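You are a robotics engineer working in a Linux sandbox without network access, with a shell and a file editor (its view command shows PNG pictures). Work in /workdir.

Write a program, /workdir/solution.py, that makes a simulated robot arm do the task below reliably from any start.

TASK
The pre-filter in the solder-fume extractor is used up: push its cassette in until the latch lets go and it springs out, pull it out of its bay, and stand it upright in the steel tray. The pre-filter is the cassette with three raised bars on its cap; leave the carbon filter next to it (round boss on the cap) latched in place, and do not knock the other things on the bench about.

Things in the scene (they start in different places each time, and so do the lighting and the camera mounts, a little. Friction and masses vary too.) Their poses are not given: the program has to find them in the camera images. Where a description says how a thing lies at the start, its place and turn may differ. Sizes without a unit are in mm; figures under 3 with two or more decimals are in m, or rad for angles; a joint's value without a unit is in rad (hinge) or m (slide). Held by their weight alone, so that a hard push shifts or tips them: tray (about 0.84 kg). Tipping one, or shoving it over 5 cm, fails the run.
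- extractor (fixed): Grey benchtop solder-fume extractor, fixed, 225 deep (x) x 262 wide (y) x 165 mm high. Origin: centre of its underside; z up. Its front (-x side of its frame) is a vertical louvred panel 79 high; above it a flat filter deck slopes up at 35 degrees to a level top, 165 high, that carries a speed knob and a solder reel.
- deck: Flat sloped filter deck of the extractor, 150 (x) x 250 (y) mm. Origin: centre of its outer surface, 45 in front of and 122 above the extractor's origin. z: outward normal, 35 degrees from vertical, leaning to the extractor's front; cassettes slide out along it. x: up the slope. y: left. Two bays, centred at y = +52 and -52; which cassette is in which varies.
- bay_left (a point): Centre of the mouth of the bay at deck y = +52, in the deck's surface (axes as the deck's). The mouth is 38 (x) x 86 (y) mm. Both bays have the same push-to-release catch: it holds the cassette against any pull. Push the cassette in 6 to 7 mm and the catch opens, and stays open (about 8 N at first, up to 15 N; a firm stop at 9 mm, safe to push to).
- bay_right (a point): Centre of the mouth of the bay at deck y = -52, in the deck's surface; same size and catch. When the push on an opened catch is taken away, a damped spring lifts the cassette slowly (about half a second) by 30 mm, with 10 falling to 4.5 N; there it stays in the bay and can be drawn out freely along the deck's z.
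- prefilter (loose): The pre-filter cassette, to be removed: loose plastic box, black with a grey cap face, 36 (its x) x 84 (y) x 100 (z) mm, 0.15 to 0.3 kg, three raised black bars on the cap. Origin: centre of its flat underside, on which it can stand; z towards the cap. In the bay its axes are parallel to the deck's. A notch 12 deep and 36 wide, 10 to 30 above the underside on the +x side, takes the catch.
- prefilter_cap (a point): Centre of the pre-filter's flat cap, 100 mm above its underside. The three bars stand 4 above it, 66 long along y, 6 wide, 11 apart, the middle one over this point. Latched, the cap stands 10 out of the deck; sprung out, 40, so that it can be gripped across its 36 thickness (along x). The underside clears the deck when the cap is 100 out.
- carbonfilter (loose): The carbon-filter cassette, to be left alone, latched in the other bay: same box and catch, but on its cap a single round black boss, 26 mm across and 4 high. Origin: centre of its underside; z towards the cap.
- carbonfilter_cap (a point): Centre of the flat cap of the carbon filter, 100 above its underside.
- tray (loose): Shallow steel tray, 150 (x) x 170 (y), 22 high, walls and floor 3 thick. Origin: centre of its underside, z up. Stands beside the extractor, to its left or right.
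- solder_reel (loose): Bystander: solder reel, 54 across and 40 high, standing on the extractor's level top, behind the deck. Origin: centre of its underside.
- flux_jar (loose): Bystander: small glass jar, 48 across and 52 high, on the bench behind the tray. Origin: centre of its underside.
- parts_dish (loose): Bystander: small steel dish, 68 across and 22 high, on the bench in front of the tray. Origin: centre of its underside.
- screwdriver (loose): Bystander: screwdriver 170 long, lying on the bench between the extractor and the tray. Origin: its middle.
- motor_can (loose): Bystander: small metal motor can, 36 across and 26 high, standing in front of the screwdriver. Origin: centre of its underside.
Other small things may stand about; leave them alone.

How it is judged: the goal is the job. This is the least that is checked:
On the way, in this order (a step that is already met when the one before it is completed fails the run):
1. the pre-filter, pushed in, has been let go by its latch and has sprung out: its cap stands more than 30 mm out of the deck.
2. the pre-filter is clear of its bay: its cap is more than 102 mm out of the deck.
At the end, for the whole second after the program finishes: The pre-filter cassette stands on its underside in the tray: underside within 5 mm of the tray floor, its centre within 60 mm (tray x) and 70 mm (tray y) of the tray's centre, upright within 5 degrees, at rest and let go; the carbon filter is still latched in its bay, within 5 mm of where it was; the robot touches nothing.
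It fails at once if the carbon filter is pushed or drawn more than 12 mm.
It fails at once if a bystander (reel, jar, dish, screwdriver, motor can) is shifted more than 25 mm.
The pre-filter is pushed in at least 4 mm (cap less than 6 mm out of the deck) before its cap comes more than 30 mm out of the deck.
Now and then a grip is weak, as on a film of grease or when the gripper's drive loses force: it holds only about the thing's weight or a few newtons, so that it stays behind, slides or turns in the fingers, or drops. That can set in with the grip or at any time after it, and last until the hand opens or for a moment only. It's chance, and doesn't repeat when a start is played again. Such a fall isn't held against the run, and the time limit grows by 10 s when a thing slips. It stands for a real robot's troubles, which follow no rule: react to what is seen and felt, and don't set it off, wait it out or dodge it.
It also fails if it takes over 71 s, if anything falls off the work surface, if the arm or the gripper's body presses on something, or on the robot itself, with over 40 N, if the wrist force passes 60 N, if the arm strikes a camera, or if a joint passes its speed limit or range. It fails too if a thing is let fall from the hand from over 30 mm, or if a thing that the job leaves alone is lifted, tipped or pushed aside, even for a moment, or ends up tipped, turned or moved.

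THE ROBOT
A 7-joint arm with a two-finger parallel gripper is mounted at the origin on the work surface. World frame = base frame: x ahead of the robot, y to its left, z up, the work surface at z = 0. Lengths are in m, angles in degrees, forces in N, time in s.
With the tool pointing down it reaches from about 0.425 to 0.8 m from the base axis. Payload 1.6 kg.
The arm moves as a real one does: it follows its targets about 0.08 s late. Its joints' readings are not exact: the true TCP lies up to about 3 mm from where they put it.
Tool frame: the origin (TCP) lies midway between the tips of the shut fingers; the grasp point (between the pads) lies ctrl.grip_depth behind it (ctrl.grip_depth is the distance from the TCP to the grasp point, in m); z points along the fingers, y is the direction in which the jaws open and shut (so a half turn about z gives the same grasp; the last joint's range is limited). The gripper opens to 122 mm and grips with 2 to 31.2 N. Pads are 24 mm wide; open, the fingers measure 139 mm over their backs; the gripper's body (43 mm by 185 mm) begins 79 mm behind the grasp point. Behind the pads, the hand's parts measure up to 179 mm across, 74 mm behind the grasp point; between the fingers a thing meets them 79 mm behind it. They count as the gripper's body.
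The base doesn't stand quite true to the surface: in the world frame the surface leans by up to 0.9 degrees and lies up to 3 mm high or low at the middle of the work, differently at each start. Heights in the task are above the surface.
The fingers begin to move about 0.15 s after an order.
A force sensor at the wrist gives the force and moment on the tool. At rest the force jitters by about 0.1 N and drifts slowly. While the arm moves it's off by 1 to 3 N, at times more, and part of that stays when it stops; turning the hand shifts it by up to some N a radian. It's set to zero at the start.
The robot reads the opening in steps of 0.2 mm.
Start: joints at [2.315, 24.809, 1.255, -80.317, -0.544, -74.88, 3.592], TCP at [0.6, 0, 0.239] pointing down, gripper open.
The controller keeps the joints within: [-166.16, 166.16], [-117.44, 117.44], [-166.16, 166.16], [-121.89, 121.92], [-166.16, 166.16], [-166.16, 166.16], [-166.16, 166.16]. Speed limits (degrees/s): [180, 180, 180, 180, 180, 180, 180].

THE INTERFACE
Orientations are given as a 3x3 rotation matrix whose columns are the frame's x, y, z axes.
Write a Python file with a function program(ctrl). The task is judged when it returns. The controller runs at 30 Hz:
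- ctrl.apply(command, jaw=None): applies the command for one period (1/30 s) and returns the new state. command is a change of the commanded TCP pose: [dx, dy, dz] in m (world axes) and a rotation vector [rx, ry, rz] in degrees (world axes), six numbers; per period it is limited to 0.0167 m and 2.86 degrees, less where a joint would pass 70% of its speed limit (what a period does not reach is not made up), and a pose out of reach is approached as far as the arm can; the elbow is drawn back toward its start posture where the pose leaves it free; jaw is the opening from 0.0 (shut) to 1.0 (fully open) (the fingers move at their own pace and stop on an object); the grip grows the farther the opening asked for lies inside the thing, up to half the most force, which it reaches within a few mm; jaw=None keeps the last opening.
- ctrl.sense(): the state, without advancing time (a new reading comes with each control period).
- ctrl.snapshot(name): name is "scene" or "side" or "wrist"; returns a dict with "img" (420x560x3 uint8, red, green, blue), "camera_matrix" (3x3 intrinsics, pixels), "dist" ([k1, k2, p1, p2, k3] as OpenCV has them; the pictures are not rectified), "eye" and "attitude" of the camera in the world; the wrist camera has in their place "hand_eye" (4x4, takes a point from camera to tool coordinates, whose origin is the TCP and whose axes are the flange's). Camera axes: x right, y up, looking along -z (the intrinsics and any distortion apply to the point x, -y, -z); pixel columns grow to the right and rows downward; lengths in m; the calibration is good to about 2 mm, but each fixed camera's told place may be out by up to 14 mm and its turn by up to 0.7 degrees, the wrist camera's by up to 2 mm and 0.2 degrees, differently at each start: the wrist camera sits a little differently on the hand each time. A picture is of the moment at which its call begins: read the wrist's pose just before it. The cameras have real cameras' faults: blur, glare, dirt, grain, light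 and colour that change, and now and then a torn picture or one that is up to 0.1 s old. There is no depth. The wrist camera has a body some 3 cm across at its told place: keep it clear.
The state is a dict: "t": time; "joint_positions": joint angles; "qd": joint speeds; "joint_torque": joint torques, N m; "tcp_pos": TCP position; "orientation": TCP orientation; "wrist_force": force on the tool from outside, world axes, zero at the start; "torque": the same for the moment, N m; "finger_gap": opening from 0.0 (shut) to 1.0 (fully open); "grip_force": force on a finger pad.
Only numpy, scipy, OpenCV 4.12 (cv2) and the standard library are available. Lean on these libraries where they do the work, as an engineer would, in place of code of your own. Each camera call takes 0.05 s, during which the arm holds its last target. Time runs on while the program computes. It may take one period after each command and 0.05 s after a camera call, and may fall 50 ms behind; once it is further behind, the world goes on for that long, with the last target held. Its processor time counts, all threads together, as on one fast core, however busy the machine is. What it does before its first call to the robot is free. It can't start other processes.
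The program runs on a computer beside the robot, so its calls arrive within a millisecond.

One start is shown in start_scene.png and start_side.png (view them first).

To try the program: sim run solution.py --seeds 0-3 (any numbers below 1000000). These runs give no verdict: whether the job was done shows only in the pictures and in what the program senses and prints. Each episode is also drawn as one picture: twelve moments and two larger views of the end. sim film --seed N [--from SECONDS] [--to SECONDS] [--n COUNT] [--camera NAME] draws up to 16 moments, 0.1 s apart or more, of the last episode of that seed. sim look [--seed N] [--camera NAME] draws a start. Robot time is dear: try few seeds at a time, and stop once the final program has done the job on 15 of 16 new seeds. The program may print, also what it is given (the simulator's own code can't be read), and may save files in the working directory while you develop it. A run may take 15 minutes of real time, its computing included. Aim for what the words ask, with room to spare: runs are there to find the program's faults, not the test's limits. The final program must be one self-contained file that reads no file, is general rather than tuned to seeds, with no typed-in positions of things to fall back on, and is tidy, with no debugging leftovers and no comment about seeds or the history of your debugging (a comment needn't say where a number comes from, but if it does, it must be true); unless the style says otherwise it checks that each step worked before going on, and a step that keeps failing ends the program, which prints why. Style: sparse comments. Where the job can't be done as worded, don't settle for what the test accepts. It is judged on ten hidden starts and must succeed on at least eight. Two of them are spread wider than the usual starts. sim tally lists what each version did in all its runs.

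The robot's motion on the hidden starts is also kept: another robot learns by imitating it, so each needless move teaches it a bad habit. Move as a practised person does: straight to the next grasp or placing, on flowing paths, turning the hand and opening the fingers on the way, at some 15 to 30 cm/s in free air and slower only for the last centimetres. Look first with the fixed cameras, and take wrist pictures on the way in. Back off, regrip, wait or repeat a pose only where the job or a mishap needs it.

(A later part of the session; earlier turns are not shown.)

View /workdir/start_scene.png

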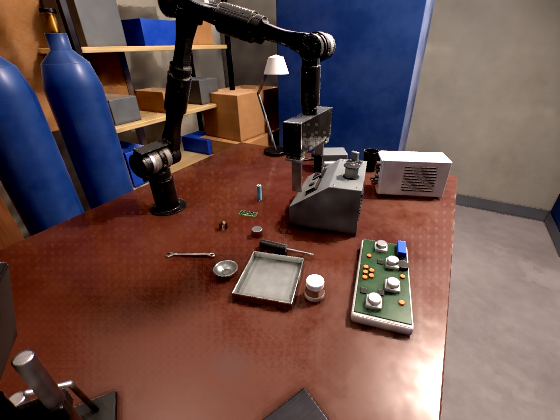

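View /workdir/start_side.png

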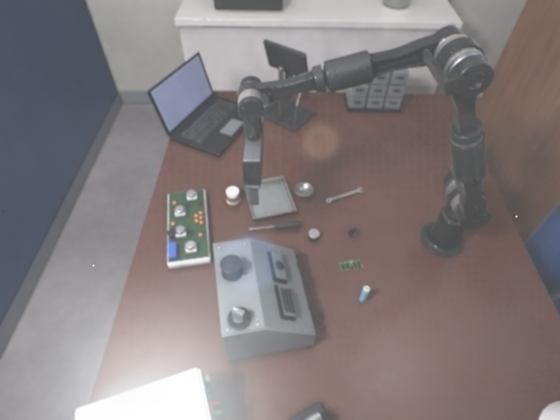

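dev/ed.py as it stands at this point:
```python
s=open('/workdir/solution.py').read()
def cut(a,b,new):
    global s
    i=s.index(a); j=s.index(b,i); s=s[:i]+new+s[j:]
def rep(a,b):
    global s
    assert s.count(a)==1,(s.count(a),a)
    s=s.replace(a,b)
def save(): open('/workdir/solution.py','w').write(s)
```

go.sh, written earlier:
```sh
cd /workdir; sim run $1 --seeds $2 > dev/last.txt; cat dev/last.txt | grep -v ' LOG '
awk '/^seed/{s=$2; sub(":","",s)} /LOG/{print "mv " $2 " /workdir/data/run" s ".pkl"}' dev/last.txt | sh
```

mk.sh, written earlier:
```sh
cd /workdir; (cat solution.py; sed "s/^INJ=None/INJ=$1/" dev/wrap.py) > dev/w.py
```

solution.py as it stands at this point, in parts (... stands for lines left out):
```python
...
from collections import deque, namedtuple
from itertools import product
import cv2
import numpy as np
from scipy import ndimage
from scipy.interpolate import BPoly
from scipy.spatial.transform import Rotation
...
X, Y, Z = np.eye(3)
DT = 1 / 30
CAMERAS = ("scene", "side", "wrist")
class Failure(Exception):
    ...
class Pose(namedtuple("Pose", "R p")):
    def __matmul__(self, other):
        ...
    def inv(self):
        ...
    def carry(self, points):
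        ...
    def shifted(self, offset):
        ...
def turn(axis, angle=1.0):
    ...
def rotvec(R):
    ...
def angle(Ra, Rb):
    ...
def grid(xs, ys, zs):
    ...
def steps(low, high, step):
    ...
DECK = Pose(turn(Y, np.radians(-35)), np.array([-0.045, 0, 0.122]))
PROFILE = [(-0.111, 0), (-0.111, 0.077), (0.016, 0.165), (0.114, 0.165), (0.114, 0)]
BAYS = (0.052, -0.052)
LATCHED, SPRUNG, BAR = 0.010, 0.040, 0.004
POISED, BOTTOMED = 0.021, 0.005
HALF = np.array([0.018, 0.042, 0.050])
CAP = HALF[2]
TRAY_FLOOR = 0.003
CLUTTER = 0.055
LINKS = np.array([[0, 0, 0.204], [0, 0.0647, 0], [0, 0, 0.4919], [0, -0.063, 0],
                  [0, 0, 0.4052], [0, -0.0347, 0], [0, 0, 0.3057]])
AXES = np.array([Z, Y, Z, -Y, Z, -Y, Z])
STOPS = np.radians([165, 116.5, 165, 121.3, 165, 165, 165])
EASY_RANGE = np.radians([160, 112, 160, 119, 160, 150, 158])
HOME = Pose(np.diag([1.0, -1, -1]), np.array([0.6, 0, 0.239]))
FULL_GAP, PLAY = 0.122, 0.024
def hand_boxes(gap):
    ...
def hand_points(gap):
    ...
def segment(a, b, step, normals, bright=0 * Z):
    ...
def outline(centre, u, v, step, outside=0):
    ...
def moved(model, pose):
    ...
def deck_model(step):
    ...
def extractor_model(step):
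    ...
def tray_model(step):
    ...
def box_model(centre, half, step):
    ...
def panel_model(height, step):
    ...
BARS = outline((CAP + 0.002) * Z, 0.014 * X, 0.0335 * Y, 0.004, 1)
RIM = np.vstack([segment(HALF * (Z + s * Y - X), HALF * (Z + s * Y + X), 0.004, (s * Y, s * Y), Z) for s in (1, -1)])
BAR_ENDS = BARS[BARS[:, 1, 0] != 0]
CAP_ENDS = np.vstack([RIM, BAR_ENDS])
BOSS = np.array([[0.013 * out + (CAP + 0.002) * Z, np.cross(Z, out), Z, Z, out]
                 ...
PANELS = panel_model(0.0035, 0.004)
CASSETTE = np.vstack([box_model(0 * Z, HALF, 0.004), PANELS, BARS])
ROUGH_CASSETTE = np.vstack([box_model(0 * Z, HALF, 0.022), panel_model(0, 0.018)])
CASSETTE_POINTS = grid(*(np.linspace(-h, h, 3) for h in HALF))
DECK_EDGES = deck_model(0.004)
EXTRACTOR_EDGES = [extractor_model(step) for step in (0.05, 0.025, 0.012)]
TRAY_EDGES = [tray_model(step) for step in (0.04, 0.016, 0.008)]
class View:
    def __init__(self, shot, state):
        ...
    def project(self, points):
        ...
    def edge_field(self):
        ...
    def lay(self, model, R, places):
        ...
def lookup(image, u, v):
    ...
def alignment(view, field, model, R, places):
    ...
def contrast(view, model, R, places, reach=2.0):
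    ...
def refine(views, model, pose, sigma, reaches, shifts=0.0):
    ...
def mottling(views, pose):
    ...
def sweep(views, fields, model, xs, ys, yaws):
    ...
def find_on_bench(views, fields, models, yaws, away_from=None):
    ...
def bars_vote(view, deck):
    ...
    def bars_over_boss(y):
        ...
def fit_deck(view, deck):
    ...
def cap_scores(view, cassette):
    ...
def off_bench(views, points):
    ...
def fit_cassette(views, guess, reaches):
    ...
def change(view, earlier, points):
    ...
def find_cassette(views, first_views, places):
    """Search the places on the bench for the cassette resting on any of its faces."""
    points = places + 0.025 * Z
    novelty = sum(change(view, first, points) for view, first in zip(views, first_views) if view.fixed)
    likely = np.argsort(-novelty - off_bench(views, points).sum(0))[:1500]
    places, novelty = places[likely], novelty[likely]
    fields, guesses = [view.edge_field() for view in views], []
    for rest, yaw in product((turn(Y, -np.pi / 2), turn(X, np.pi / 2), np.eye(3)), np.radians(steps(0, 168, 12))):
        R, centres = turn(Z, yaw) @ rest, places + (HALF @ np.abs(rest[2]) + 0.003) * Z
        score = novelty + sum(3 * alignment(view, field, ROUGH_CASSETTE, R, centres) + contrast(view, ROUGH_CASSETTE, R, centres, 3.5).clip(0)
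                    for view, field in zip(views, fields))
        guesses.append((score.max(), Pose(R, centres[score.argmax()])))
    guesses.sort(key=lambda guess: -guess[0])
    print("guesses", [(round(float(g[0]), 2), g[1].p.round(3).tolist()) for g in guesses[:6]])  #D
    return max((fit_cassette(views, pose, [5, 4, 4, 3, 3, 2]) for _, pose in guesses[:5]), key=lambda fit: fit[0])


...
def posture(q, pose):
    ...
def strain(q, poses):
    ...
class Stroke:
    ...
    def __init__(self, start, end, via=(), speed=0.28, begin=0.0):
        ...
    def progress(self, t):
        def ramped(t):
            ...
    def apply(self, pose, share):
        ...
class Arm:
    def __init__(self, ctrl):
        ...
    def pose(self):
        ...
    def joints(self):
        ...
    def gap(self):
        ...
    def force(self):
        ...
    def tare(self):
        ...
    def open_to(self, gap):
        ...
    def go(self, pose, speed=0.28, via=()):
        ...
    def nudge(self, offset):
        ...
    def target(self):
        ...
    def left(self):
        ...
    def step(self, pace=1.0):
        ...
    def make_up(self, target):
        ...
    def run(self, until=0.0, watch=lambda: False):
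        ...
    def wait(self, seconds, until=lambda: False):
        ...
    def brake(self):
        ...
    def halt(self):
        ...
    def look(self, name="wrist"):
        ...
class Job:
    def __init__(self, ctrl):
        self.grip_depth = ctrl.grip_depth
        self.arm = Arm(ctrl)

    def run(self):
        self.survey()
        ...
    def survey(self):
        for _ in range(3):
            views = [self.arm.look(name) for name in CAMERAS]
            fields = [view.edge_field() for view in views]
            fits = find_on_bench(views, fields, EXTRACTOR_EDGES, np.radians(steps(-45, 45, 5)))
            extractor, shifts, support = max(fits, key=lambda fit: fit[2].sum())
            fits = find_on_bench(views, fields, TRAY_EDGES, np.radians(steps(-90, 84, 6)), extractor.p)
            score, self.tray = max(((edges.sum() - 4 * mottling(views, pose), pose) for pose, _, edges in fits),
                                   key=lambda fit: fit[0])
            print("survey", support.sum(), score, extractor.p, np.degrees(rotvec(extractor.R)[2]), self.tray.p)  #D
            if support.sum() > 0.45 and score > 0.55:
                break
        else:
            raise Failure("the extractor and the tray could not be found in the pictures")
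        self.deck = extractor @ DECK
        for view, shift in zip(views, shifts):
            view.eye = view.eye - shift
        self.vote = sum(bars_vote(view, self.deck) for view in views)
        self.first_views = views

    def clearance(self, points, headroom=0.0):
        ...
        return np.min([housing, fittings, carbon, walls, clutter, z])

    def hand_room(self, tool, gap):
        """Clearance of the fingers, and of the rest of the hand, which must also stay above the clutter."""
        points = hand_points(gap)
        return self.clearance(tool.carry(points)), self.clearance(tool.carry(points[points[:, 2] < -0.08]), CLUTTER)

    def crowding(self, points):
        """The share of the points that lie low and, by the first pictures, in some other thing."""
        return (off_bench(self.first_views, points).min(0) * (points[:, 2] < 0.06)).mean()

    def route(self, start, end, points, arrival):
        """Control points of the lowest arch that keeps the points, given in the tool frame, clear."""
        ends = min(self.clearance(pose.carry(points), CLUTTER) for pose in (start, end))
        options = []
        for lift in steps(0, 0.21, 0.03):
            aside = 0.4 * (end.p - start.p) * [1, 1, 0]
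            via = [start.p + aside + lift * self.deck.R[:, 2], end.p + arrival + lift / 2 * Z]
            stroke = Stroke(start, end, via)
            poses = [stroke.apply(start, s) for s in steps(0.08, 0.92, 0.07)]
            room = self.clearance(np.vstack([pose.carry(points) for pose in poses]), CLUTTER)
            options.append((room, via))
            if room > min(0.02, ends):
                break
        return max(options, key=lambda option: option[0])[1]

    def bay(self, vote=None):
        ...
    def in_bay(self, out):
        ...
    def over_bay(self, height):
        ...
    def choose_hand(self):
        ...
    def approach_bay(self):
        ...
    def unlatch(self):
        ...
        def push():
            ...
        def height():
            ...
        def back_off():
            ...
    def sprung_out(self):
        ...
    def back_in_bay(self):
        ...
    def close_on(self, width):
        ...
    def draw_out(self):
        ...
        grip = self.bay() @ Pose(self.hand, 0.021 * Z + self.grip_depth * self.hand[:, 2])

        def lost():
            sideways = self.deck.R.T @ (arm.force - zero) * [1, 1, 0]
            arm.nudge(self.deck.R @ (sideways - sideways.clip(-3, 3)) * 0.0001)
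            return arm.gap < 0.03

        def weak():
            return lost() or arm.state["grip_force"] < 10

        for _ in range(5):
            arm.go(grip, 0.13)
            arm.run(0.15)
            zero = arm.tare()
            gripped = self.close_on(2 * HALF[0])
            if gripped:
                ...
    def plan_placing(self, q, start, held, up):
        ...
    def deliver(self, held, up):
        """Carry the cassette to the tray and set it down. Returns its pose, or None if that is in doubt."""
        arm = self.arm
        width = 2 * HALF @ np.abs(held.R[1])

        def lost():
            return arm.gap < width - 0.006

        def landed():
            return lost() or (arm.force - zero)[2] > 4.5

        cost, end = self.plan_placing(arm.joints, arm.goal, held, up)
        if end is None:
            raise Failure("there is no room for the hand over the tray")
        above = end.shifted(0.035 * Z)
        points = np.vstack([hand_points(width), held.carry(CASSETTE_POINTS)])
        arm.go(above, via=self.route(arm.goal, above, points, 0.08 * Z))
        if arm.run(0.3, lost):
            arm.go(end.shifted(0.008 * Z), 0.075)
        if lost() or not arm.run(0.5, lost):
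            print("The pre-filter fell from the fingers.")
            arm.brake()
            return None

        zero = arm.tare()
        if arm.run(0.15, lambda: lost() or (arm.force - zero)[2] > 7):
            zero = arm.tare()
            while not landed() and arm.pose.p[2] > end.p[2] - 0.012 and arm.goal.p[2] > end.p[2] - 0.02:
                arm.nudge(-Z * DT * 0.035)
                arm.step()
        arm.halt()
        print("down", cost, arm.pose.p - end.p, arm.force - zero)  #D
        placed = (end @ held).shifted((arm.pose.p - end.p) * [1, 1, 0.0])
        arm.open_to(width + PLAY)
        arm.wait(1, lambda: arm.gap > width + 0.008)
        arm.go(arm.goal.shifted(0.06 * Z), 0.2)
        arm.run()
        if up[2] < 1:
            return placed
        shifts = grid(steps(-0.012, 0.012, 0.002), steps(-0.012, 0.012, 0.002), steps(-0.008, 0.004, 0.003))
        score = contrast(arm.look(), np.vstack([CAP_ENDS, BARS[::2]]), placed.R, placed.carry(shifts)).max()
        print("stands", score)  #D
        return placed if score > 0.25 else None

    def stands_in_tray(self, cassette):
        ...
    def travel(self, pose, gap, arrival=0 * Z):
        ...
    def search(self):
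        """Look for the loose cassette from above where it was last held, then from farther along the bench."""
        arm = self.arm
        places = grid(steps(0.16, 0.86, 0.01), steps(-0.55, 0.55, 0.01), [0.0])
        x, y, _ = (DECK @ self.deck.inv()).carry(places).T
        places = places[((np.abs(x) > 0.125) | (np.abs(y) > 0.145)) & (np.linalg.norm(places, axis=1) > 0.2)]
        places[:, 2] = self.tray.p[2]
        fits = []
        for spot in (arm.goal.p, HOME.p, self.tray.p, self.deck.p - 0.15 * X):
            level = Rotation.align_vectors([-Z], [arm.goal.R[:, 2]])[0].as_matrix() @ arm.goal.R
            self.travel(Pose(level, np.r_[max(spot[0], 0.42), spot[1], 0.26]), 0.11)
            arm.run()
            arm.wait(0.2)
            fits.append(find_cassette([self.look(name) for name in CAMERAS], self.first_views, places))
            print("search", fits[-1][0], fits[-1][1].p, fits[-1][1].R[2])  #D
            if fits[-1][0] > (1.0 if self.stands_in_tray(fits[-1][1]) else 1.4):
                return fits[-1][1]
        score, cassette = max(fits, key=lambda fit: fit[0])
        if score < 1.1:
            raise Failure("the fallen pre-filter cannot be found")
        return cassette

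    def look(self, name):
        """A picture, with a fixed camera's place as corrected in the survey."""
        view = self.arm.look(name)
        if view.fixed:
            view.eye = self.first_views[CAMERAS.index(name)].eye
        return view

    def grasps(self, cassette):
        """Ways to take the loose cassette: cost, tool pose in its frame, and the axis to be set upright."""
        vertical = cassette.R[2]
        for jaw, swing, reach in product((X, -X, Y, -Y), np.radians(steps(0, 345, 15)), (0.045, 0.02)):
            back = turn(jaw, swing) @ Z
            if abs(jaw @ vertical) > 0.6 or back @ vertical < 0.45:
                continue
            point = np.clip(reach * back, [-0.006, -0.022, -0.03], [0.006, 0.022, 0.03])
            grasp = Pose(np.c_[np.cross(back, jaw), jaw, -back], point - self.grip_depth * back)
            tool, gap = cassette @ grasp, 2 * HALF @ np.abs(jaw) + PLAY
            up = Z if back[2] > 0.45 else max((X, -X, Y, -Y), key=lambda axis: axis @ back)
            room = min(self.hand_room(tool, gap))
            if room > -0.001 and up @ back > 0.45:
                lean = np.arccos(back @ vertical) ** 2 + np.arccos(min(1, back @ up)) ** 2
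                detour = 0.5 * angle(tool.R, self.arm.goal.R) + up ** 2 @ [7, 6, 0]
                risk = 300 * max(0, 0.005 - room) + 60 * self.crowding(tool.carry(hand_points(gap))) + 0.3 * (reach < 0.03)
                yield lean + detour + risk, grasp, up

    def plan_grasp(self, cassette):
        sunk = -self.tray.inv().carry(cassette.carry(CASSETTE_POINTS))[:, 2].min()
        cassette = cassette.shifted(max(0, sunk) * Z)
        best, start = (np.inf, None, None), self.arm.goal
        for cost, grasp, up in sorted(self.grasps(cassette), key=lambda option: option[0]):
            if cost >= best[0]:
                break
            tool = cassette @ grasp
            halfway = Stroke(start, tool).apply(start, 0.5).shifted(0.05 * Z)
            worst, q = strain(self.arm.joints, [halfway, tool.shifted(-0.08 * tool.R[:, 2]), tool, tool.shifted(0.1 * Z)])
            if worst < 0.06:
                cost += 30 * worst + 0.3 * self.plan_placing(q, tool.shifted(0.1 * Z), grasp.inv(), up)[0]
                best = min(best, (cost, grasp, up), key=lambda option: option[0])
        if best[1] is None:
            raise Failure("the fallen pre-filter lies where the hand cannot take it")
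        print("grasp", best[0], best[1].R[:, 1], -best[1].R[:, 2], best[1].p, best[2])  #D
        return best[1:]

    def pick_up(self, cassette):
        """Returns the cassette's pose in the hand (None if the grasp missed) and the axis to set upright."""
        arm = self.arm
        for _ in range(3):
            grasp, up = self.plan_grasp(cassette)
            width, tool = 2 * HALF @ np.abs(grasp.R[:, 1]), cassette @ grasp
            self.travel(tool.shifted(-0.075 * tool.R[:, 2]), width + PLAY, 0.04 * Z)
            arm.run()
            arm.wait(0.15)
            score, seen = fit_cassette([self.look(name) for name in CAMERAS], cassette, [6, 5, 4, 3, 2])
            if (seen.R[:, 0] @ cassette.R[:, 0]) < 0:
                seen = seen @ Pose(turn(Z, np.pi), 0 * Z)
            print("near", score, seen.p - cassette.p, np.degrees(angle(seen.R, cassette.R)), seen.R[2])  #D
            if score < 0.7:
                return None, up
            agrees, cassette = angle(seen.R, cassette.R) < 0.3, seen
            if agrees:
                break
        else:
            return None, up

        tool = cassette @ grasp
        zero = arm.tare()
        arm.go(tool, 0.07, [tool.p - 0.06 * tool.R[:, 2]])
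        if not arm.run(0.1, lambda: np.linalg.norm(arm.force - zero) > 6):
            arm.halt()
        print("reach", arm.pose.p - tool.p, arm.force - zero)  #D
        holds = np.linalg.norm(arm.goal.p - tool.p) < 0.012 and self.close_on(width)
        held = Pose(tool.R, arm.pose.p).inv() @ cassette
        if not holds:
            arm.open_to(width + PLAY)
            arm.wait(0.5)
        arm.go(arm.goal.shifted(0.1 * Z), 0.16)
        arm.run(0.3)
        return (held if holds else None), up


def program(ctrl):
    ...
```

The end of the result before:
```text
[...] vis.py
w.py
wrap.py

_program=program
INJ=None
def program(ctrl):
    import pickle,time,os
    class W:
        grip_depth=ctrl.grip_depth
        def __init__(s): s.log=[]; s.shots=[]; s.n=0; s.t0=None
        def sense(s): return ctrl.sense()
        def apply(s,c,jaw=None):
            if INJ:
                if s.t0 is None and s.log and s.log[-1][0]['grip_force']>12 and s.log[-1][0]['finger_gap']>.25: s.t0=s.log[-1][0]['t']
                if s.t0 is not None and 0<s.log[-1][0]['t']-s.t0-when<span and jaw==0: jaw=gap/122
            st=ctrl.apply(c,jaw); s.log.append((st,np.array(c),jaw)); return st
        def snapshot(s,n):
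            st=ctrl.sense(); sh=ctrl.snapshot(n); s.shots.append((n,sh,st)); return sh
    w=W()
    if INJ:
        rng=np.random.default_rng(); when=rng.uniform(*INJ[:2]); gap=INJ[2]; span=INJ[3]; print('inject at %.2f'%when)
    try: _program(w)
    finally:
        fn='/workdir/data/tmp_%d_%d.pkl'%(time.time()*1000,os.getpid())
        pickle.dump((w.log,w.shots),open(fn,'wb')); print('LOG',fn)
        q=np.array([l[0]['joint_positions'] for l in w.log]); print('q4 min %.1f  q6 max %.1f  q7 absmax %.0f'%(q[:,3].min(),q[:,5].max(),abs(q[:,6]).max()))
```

```bash
cd /workdir && python3 - <<'E'
import sys; sys.path.insert(0,'dev')
from ed import *
rep('''        def weak():
            return lost() or arm.state["grip_force"] < 10
''','''        def weak():
            """A weak grip is only worth renewing while the bay still guides the cassette."""
            return lost() or (arm.state["grip_force"] < 10 and (arm.target().p - grip.p) @ normal < 0.04)
''')
rep('''        self.arm = Arm(ctrl)

    def run''','''        self.arm = Arm(ctrl)
        self.snags = []

    def run''')
rep('''        self.first_views = views

''','''        self.first_views = self.last_views = views

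''')
cut('    def crowding(self','    def route(','''    def crowding(self, points):
        """The share of the points that lie low and in some other thing, as last seen or felt."""
        taken = off_bench(self.last_views, points).min(0)
        for snag in self.snags:
            taken[np.linalg.norm(points - snag, axis=1) < 0.03] = 5
        return (taken * (points[:, 2] < 0.06)).mean()

''')
rep('''            fits.append(find_cassette([self.look(name) for name in CAMERAS], self.first_views, places))
''','''            fits.append(find_cassette(self.look_around(), self.first_views, places))
''')
rep('''fit_cassette([self.look(name) for name in CAMERAS], cassette, [6''','''fit_cassette(self.look_around(), cassette, [6''')
cut('    def look(self, name):\n        """A picture, with a fixed','    def grasps(','''    def look_around(self):
        """All three pictures, with the fixed cameras' places as corrected in the survey."""
        self.last_views = [self.arm.look(name) for name in CAMERAS]
        for view, first in zip(self.last_views, self.first_views):
            if view.fixed:
                view.eye = first.eye
        return self.last_views

''')
rep('''        holds = np.linalg.norm(arm.goal.p - tool.p) < 0.012 and self.close_on(width)
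''','''        blocked = np.linalg.norm(arm.goal.p - tool.p) > 0.012
        if blocked:
            if len(self.snags) >= 4:
                raise Failure("other things keep the fingers from the fallen pre-filter")
            self.snags += list(arm.pose.carry(np.outer([0.5, -0.5], arm.gap * Y)))
        holds = not blocked and self.close_on(width)
''')
save()
E
cat dev/replay.py; cat dev/t10.py; ls data | head -80
```

```text
import sys,pickle; sys.path[:0]=['/workdir','/workdir/dev']
import solution as S
from solution import *
from util import draw
np.set_printoptions(precision=3,suppress=True,linewidth=170)
class Fake:
    grip_depth=.0115
    def __init__(s,shots): s.shots=shots; s.i=0
    def sense(s): return s.shots[min(s.i,len(s.shots)-1)][2]
    def snapshot(s,n): s.i+=1; return s.shots[s.i-1][1]
def load(seed):
    log,shots=pickle.load(open(f'/workdir/data/run{seed}.pkl','rb'))
    j=Job(Fake(shots)); j.survey(); 
    V=[View(s[1],s[2]) for s in shots]
    for v,s in zip(V,shots): v.img=s[1]['img']; v.t=s[2]['t']; v.name=s[0]
    j.deck,_=fit_deck(V[3],j.deck)[:2]; j.choose_hand()
    return j,V,log
def pic(v,models,sc=2,crop=None):
    im=cv2.resize(v.img[...,::-1],None,fx=sc,fy=sc,interpolation=cv2.INTER_CUBIC)
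    for m in models: draw(v,m,im)
    return im if crop is None else im[crop[0]*sc:crop[1]*sc,crop[2]*sc:crop[3]*sc]
from replay import *
import time
log,shots=pickle.load(open('data/run3.pkl','rb'))
rng=np.random.default_rng(0); out=[]
for k in range(150):
    j=Job(Fake(shots)); sd=rng.choice([-1,1])
    ex=Pose(turn(Z,np.radians(rng.uniform(-24,24))),np.array([rng.uniform(.51,.63),sd*rng.uniform(.18,.27),0])); j.deck=ex@DECK
    j.tray=Pose(turn(Z,np.radians(rng.uniform(-25,25))),np.array([rng.uniform(.43,.70),-sd*rng.uniform(.08,.34),0])); j.vote=rng.choice([-1,1])
    j.choose_hand(); n=j.deck.R[:,2]
    def along(q,a,b,via,pts):
        st=Stroke(a,b,via); Q=[]; room=1
        for u in np.linspace(0,1,16)[1:]:
            P=st.apply(a,u); q=posture(q,P); Q.append(q); room=min(room,j.clearance(P.carry(pts)))
        return np.degrees(Q),room,st.end
    ab=j.over_bay(.09); Q1,r1,T1=along(j.arm.joints,HOME,ab,j.route(HOME,ab,hand_points(.122),.03*n),hand_points(.122))
    grip=j.bay()@Pose(j.hand,.021*Z+.0115*j.hand[:,2]); held=grip.inv()@j.in_bay(SPRUNG); top=grip.shifted(.1*n)
    q=posture(np.radians(Q1[-1]),grip); qg=np.degrees(q); q=posture(q,top)
    t=time.process_time(); cost,end=j.plan_placing(q,top,held,Z); pts=np.vstack([hand_points(.036),held.carry(CASSETTE_POINTS)])
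    if end is None: print('none',ex.p,j.tray.p); continue
    via=j.route(top,end.shifted(.035*Z),pts,.08*Z); t=time.process_time()-t
    Q2,r2,T2=along(q,top,end.shifted(.035*Z),via,pts)
    out.append([ex.p[0],ex.p[1],np.degrees(rotvec(ex.R)[2]),j.tray.p[0],j.tray.p[1],np.degrees(np.arcsin(abs(j.hand[2,0]))),Q1[:,3].min(),qg[3],Q2[:,3].min(),Q2[:,5].max(),abs(Q2[:,6]).max(),r1*1e3,r2*1e3,np.degrees(angle(end.R,top.R)),cost,t,T2])
o=np.array(out); np.set_printoptions(precision=2)
print('x y yaw tx ty lean q4a q4g q4c q6c q7c r1 r2 turn cost t T')
for p in (0,5,25,50,75,95,100): print(np.percentile(o,p,axis=0))
print(o[(o[:,8]<-121.5)|(o[:,9]>-8)|(o[:,7]<-121.5)])
probe_0.pkl
probe_1.pkl
run0.pkl
run10.pkl
run11.pkl
run12.pkl
run13.pkl
run14.pkl
run15.pkl
run16.pkl
run17.pkl
run18.pkl
run19.pkl
run2.pkl
run20.pkl
run21.pkl
run24.pkl
run25.pkl
run26.pkl
run27.pkl
run28.pkl
run29.pkl
run3.pkl
run30.pkl
run31.pkl
run32.pkl
run33.pkl
run34.pkl
run35.pkl
run36.pkl
run37.pkl
run38.pkl
run39.pkl
run4.pkl
run40.pkl
run41.pkl
run42.pkl
run43.pkl
run44.pkl
run5.pkl
run6.pkl
run7.pkl
run8.pkl
run9.pkl
run908.pkl
run915.pkl
run916.pkl
run919.pkl
run920.pkl
run924.pkl
run925.pkl
run926.pkl
run927.pkl
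run928.pkl
run931.pkl
run938.pkl
run940.pkl
run941.pkl
s0.pkl
s1.pkl
s10.pkl
s11.pkl
s12.pkl
s13.pkl
s14.pkl
s15.pkl
s16.pkl
s17.pkl
s18.pkl
s19.pkl
s2.pkl
s20.pkl
s21.pkl
s22.pkl
s23.pkl
s3.pkl
s4.pkl
s5.pkl
s6.pkl
s7.pkl
```

```bash
cd /workdir && cat > dev/t14.py <<'E'
from replay import *
j,V,log=load(38)
print([(i,v.name,round(v.t,1)) for i,v in enumerate(V)])
idx=[i for i,v in enumerate(V) if v.name=='scene'][1]
views=V[idx:idx+3]
for v,f in zip(views,j.first_views):
    if v.fixed: v.eye=f.eye
places = grid(steps(0.16, 0.86, 0.01), steps(-0.55, 0.55, 0.01), [0.0])
x, y, _ = (DECK @ j.deck.inv()).carry(places).T
places = places[((np.abs(x) > 0.125) | (np.abs(y) > 0.145)) & (np.linalg.norm(places, axis=1) > 0.2)]
sc,c=find_cassette(views,j.first_views,places); print(sc,c.p,c.R[2])
j.arm.goal=views[2].tool; j.arm.state=[l[0] for l in log if l[0]['t']>=views[2].t][0]
ims=[]
for lv in (j.first_views,views):
    j.last_views=lv
    g,up=j.plan_grasp(c); tool=c@g; gap=2*HALF@np.abs(g.R[:,1])+PLAY
    im=cv2.resize(views[2].img[...,::-1],None,fx=1.5,fy=1.5)
    P=hand_points(gap); P=tool.carry(P); 
    for p in views[2].project(P[P[:,2]<.06]): cv2.circle(im,tuple((p*1.5).astype(int)),3,(0,0,255),-1)
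    ims.append(im)
j.snags=list(tool.shifted(-.02*tool.R[:,2]).carry(np.outer([.5,-.5],gap*Y)))
j.plan_grasp(c)
cv2.imwrite('pics/t14.png',np.hstack(ims))
E
python3 dev/t14.py 2>&1 | tail -20
```

View /workdir/pics/t14.png

```text
survey 0.7333522434478221 1.2711504878478996 [0.573 0.214 0.001] 4.349069820508524 [ 0.554 -0.248  0.003]
[(0, 'scene', 0.0), (1, 'side', 0.1), (2, 'wrist', 0.1), (3, 'wrist', 2.4), (4, 'wrist', 4.2), (5, 'wrist', 5.7), (6, 'wrist', 7.0), (7, 'wrist', 7.3), (8, 'wrist', 7.7), (9, 'scene', 9.1), (10, 'side', 9.2), (11, 'wrist', 9.2), (12, 'scene', 12.0), (13, 'side', 12.1), (14, 'wrist', 12.1), (15, 'scene', 15.2), (16, 'side', 15.2), (17, 'wrist', 15.3), (18, 'scene', 17.2), (19, 'side', 17.3), (20, 'wrist', 17.3), (21, 'scene', 20.4), (22, 'side', 20.4), (23, 'wrist', 20.4), (24, 'scene', 22.4), (25, 'side', 22.5), (26, 'wrist', 22.5), (27, 'scene', 25.6), (28, 'side', 25.6), (29, 'wrist', 25.7), (30, 'scene', 27.6), (31, 'side', 27.7), (32, 'wrist', 27.7), (33, 'scene', 30.7), (34, 'side', 30.8), (35, 'wrist', 30.8), (36, 'scene', 32.8), (37, 'side', 32.8), (38, 'wrist', 32.9)]
guesses [(6.0, [0.28, 0.28, 0.021]), (6.0, [0.28, 0.28, 0.021]), (5.47, [0.28, 0.28, 0.021]), (5.04, [0.28, 0.29, 0.021]), (4.48, [0.28, 0.29, 0.021]), (4.42, [0.29, 0.27, 0.021])]
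fits [1.847 1.678 1.862 1.892] [ 1.  1. -1. -1.]
fits [1.81  1.68  1.833 1.881] [ 1.  1. -1. -1.]
fits [1.481 1.639 1.448 1.857] [ 1.  1. -1. -1.]
fits [1.619 1.567 1.477 1.543] [ 1.  1. -1. -1.]
fits [0.927 1.105 0.838 0.938] [ 1.  1. -1. -1.]
1.8920402970806114 [0.281 0.281 0.013] [ 1.    -0.013  0.027]
grasp 9.047434417785801 [-0. -1. -0.] [ 0.966  0.    -0.259] [-0.005  0.    -0.009] [1. 0. 0.]
grasp 9.098683564247288 [-0. -1. -0.] [ 0.966  0.    -0.259] [-0.005  0.    -0.009] [1. 0. 0.]
grasp 19.85319924626966 [0. 1. 0.] [ 0.707  0.    -0.707] [-0.002  0.    -0.022] [1. 0. 0.]
```

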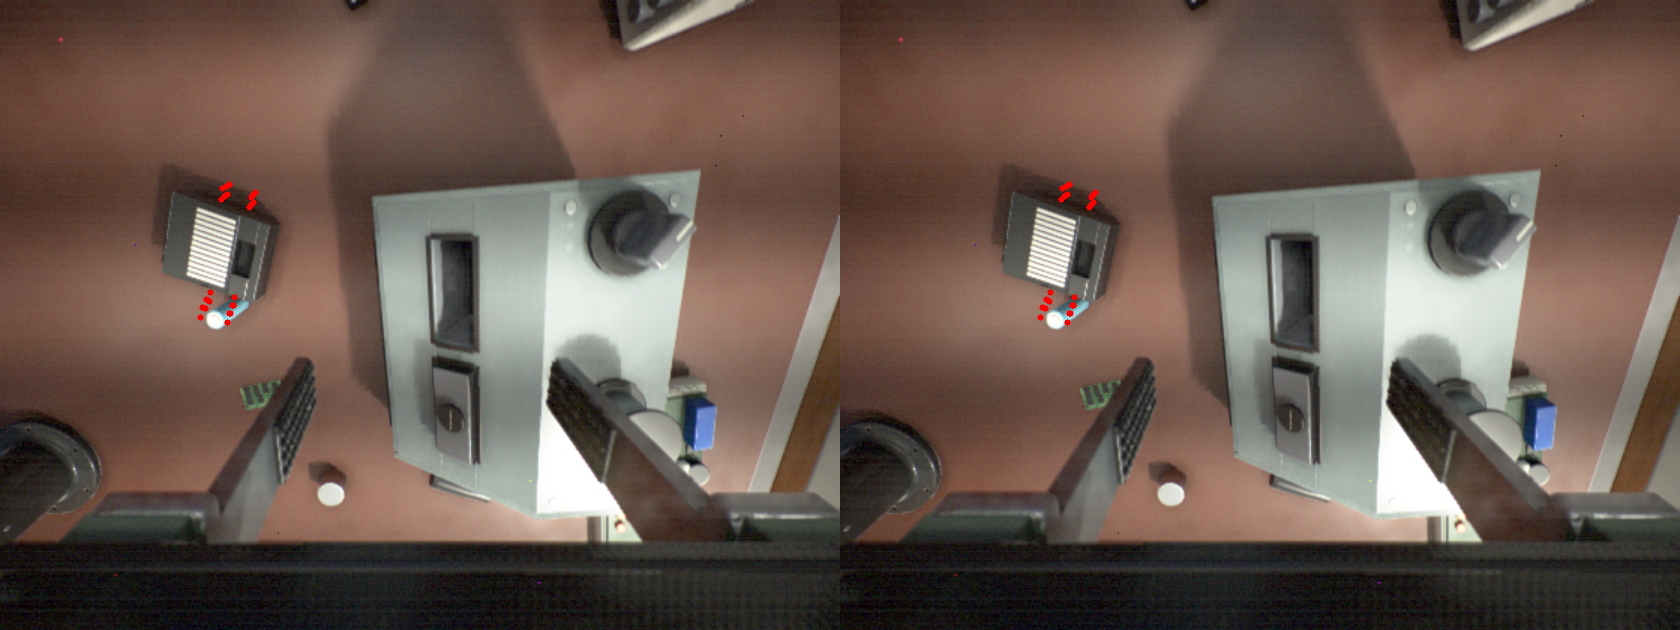

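```bash
cd /workdir && python3 - <<'E'
import sys; sys.path.insert(0,'dev')
from ed import *
cut('    def crowding(self','    def route(','''    def crowding(self, tool, gap):
        """The share of the fingers that would be in some other thing, as last seen or felt."""
        points = tool.carry(grid(steps(-0.015, 0.015, 0.005), [-gap / 2 - 0.005, gap / 2 + 0.005],
                                 steps(-0.06, 0, 0.015)))
        taken = off_bench(self.last_views, points).min(0)
        for snag in self.snags:
            taken[np.linalg.norm(points - snag, axis=1) < 0.02] = 1
        return (taken * (points[:, 2] < 0.06)).mean()

''')
rep("60 * self.crowding(tool.carry(hand_points(gap)))","40 * self.crowding(tool, gap)")
save()
E
python3 dev/t14.py 2>&1 | tail -3
```

View /workdir/pics/t14.png

```text
grasp 15.566836266101994 [-0. -1. -0.] [ 0.966  0.    -0.259] [-0.005  0.    -0.002] [1. 0. 0.]
grasp 14.445409683765568 [-0. -1. -0.] [ 0.966  0.    -0.259] [-0.005  0.    -0.002] [1. 0. 0.]
grasp 20.369502308708626 [0. 1. 0.] [ 0.707  0.    -0.707] [-0.002  0.    -0.022] [1. 0. 0.]
```

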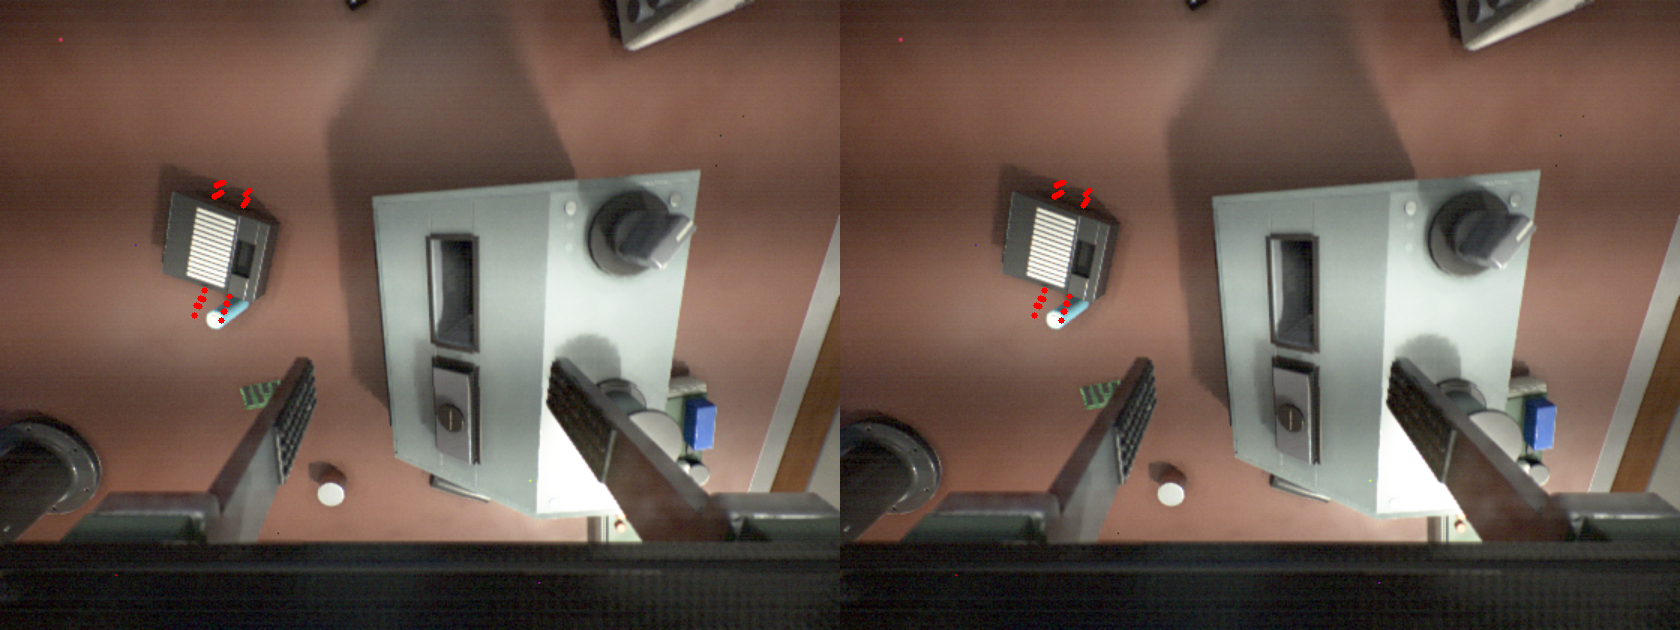

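```bash
cd /workdir && python3 - <<'E'
import sys; sys.path.insert(0,'dev')
from ed import *
cut('    def grasps(self','    def plan_grasp(','''    def grasps(self, cassette):
        """Ways to take the loose cassette: cost, tool pose in its frame, and the axis to be set upright."""
        vertical = cassette.R[2]
        holds = ((0.045, 0, 0), (0.02, 0, 0.3), (0.02, 0.025, 1.5), (0.02, -0.025, 1.5))
        for jaw, swing, (reach, slide, risk) in product((X, -X, Y, -Y), np.radians(steps(0, 345, 15)), holds):
            back = turn(jaw, swing) @ Z
            if abs(jaw @ vertical) > 0.6 or back @ vertical < 0.45:
                continue
            point = np.clip(reach * back + slide * Z, [-0.006, -0.022, -0.03], [0.006, 0.022, 0.03])
            grasp = Pose(np.c_[np.cross(back, jaw), jaw, -back], point - self.grip_depth * back)
            tool, gap = cassette @ grasp, 2 * HALF @ np.abs(jaw) + PLAY
            up = Z if back[2] > 0.45 else max((X, -X, Y, -Y), key=lambda axis: axis @ back)
            room = min(self.hand_room(tool, gap))
            if room > -0.001 and up @ back > 0.45 and not (slide and up[2]):
                lean = np.arccos(back @ vertical) ** 2 + np.arccos(min(1, back @ up)) ** 2
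                detour = 0.5 * angle(tool.R, self.arm.goal.R) + up ** 2 @ [7, 6, 0]
                risk += 300 * max(0, 0.005 - room) + 40 * self.crowding(tool, gap)
                yield lean + detour + risk, grasp, up

''')
save()
E
python3 dev/t14.py 2>&1 | tail -3
```

View /workdir/pics/t14.png

```text
grasp 9.61775913673798 [-0. -1. -0.] [ 0.966  0.    -0.259] [-0.005  0.     0.023] [1. 0. 0.]
grasp 9.61775913673798 [-0. -1. -0.] [ 0.966  0.    -0.259] [-0.005  0.     0.023] [1. 0. 0.]
grasp 17.15795827184339 [0. 1. 0.] [ 0.707  0.    -0.707] [-0.002  0.    -0.022] [1. 0. 0.]
```

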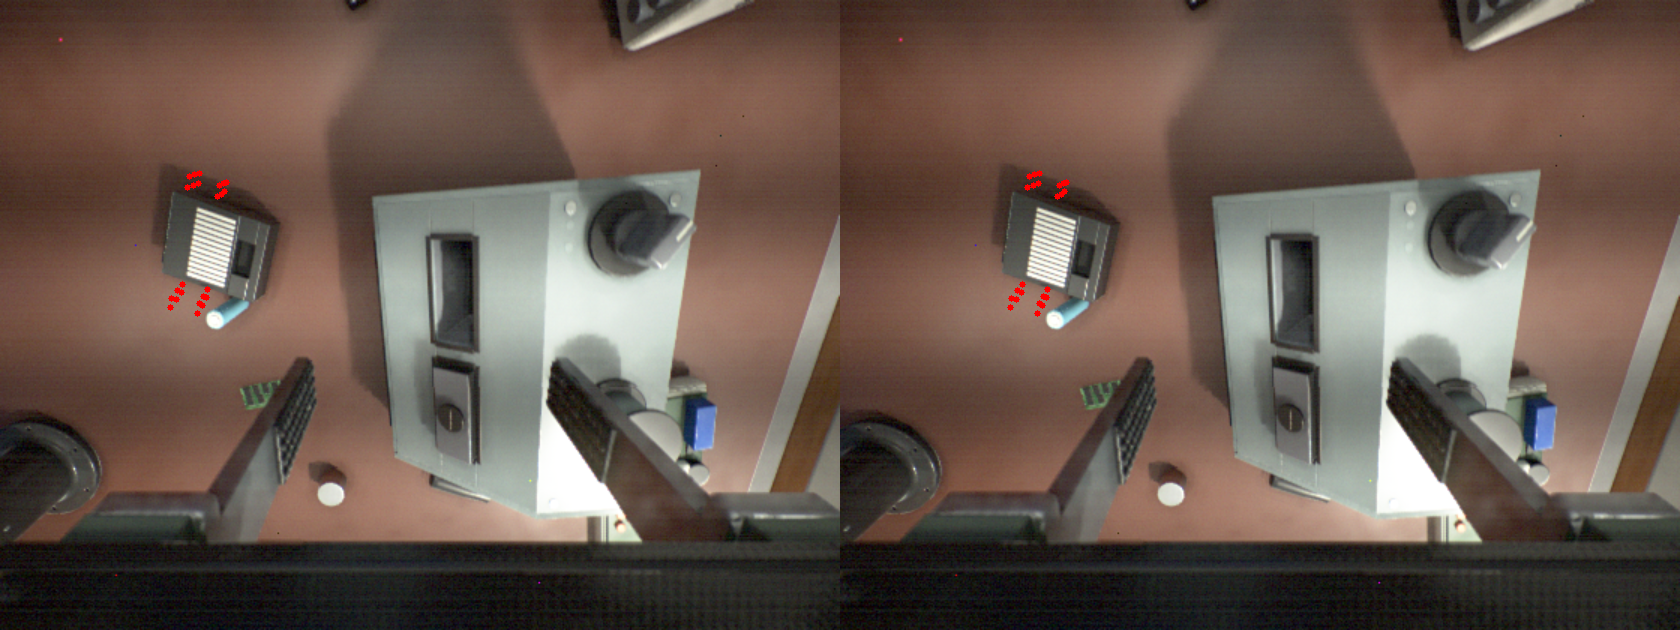

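```bash
cd /workdir && python3 - <<'E'
import sys; sys.path.insert(0,'dev')
from ed import *
rep('''        taken = off_bench(self.last_views, points).min(0)
''','''        over_tray = (np.abs(self.tray.inv().carry(points)[:, :2]) < [0.085, 0.095]).all(1)
        taken = off_bench(self.last_views, points).min(0) * ~over_tray
''')
save()
E
bash dev/mk.sh "(0.3,0.75,36.6,0.6)"; bash dev/go.sh dev/w.py 38,40 2>&1 | grep -v -e '^ *fits' -e guesses
```

```text
seed 38: ran (11.14 s, 0.29 s of it while the program computed)
  peaks (forces smoothed over 0.04 s; joint_speed as a share of its limit): {'wrist_N': 23.27, 'joint_speed': 0.38}
  printed:
    inject at 0.46
    survey 0.7333522434478221 1.2711504878478996 [0.5731 0.2141 0.0011] 4.349069820508524 [ 0.5543 -0.2476  0.0025]
    deck [-0.0002 -0.0023 -0.0005] 0.128677730474184 0.5232122 0.7693966887787007 0.8804181249865635
    push 0.012248174520034514 0.004999999999999968 19.202798076682246 [-0.001   0.0015  0.0081]
    cap [0. 0. 0.] 0.7172725 0.21112835
    grip [-2.5525 -0.2949  1.07  ] [-0.0005 -0.0044  0.0094]
    cap [0.    0.003 0.004] 0.7445697 0.076532714
    down 0.6189773891354216 [ 0.0006 -0.0014  0.0017] [-2.1989  0.5393  8.8866]
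    stands 0.66051716
    The pre-filter stands in the tray.
    q4 min -118.3  q6 max -37.4  q7 absmax 105
seed 40: ran (10.74 s, 0.29 s of it while the program computed)
  peaks (forces smoothed over 0.04 s; joint_speed as a share of its limit): {'wrist_N': 25.42, 'joint_speed': 0.58}
  printed:
    inject at 0.71
    survey 0.8761597486114248 1.2332862565108975 [ 0.5772 -0.2006  0.0023] -15.142138157260224 [ 0.5897  0.1615 -0.0023]
    deck [ 0.0039  0.0015 -0.0038] 0.12712241897824703 0.50833744 -1.7143311343787673 -0.7022077264430229
    push 0.015808229647314757 0.004999999999999988 18.321827508008763 [-0.0016 -0.0011  0.006 ]
    cap [ 0.    -0.003  0.002] 0.6860976 0.54292804
    grip [-2.6887  1.3327  0.711 ] [-0.0013  0.0014  0.0097]
    cap [ 0.    -0.002  0.   ] 0.57572144 0.23293263
    down 0.603152896985251 [0.0008 0.0012 0.0031] [-0.0374  1.0194  4.9262]
    stands 0.59292835
    The pre-filter stands in the tray.
    q4 min -117.7  q6 max -20.7  q7 absmax 119
seed 38 drawn, picture: /workdir/pics/film_77_38.png
seed 40 drawn, picture: /workdir/pics/film_77_40.png
2 run
```

```bash
cd /workdir && python3 - <<'E'
import sys; sys.path.insert(0,'dev')
from ed import *
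rep('''        score = novelty + sum(3 * alignment(view, field, ROUGH_CASSETTE, R, centres) + contrast(view, ROUGH_CASSETTE, R, centres, 3.5).clip(0)
                    for view, field in zip(views, fields))
''','''        score = novelty + sum(3 * alignment(view, field, ROUGH_CASSETTE, R, centres)
                              + contrast(view, ROUGH_CASSETTE, R, centres, 3.5).clip(0)
                              for view, field in zip(views, fields))
''')
rep('''            worst, q = strain(self.arm.joints, [halfway, tool.shifted(-0.08 * tool.R[:, 2]), tool, tool.shifted(0.1 * Z)])
            if worst < 0.06:
                cost += 30 * worst + 0.3 * self.plan_placing(q, tool.shifted(0.1 * Z), grasp.inv(), up)[0]
''','''            lifted = tool.shifted(0.1 * Z)
            worst, q = strain(self.arm.joints, [halfway, tool.shifted(-0.08 * tool.R[:, 2]), tool, lifted])
            if worst < 0.06:
                cost += 30 * worst + 0.3 * self.plan_placing(q, lifted, grasp.inv(), up)[0]
''')
rep("cost, end = self.plan_placing(arm.joints","_, end = self.plan_placing(arm.joints")
rep('print("down", cost, ','print("down", ')
save()
E
cp solution.py dev/solution_dbg.py
grep -v '#D$' dev/solution_dbg.py > solution.py
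awk 'length>120{print FILENAME": "FNR": "length}' solution.py; grep -n 'print\|#' solution.py; python3 -m pyflakes solution.py 2>&1 | head; python3 - <<'E'
import re,ast
s=open('/workdir/solution.py').read(); t=ast.parse(s)
names=set()
for n in ast.walk(t):
    if isinstance(n,(ast.FunctionDef,ast.ClassDef)): names.add(n.name)
    if isinstance(n,ast.Name) and isinstance(n.ctx,ast.Store): names.add(n.id)
    if isinstance(n,ast.Attribute) and isinstance(n.ctx,ast.Store): names.add(n.attr)
print([n for n in names if len(re.findall(r'\b'+n+r'\b',s))<2])
for f in ast.walk(t):
    if isinstance(f,ast.FunctionDef):
        st={n.id for n in ast.walk(f) if isinstance(n,ast.Name) and isinstance(n.ctx,ast.Store)}|{a.arg for a in f.args.args}
        ld={n.id for n in ast.walk(f) if isinstance(n,ast.Name) and isinstance(n.ctx,ast.Load)}
        if st-ld-{'_','self'}: print(f.name,st-ld)
E
wc -l solution.py
```

```text
56:# ---------------------------------------------------------------- geometry
93:# An edge model has one row per sample: point, tangent, the normals of the two
94:# faces that meet there, and the direction to the brighter side (zero if unknown).
151:# The cassette's frame is at its middle.
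167:# ------------------------------------------------------------------ vision
407:# ------------------------------------------------------------------ motion
558:# --------------------------------------------------------------------- job
681:                # A late picture puts the deck too low, so err high; the push finds the true height.
790:                print("The pre-filter slips in the fingers.")
840:            print("The pre-filter fell from the fingers.")
979:        print("The pre-filter stands in the tray.")
981:        print(f"Stopped: {reason}.")
['__matmul__', 'program']
981 solution.py
```

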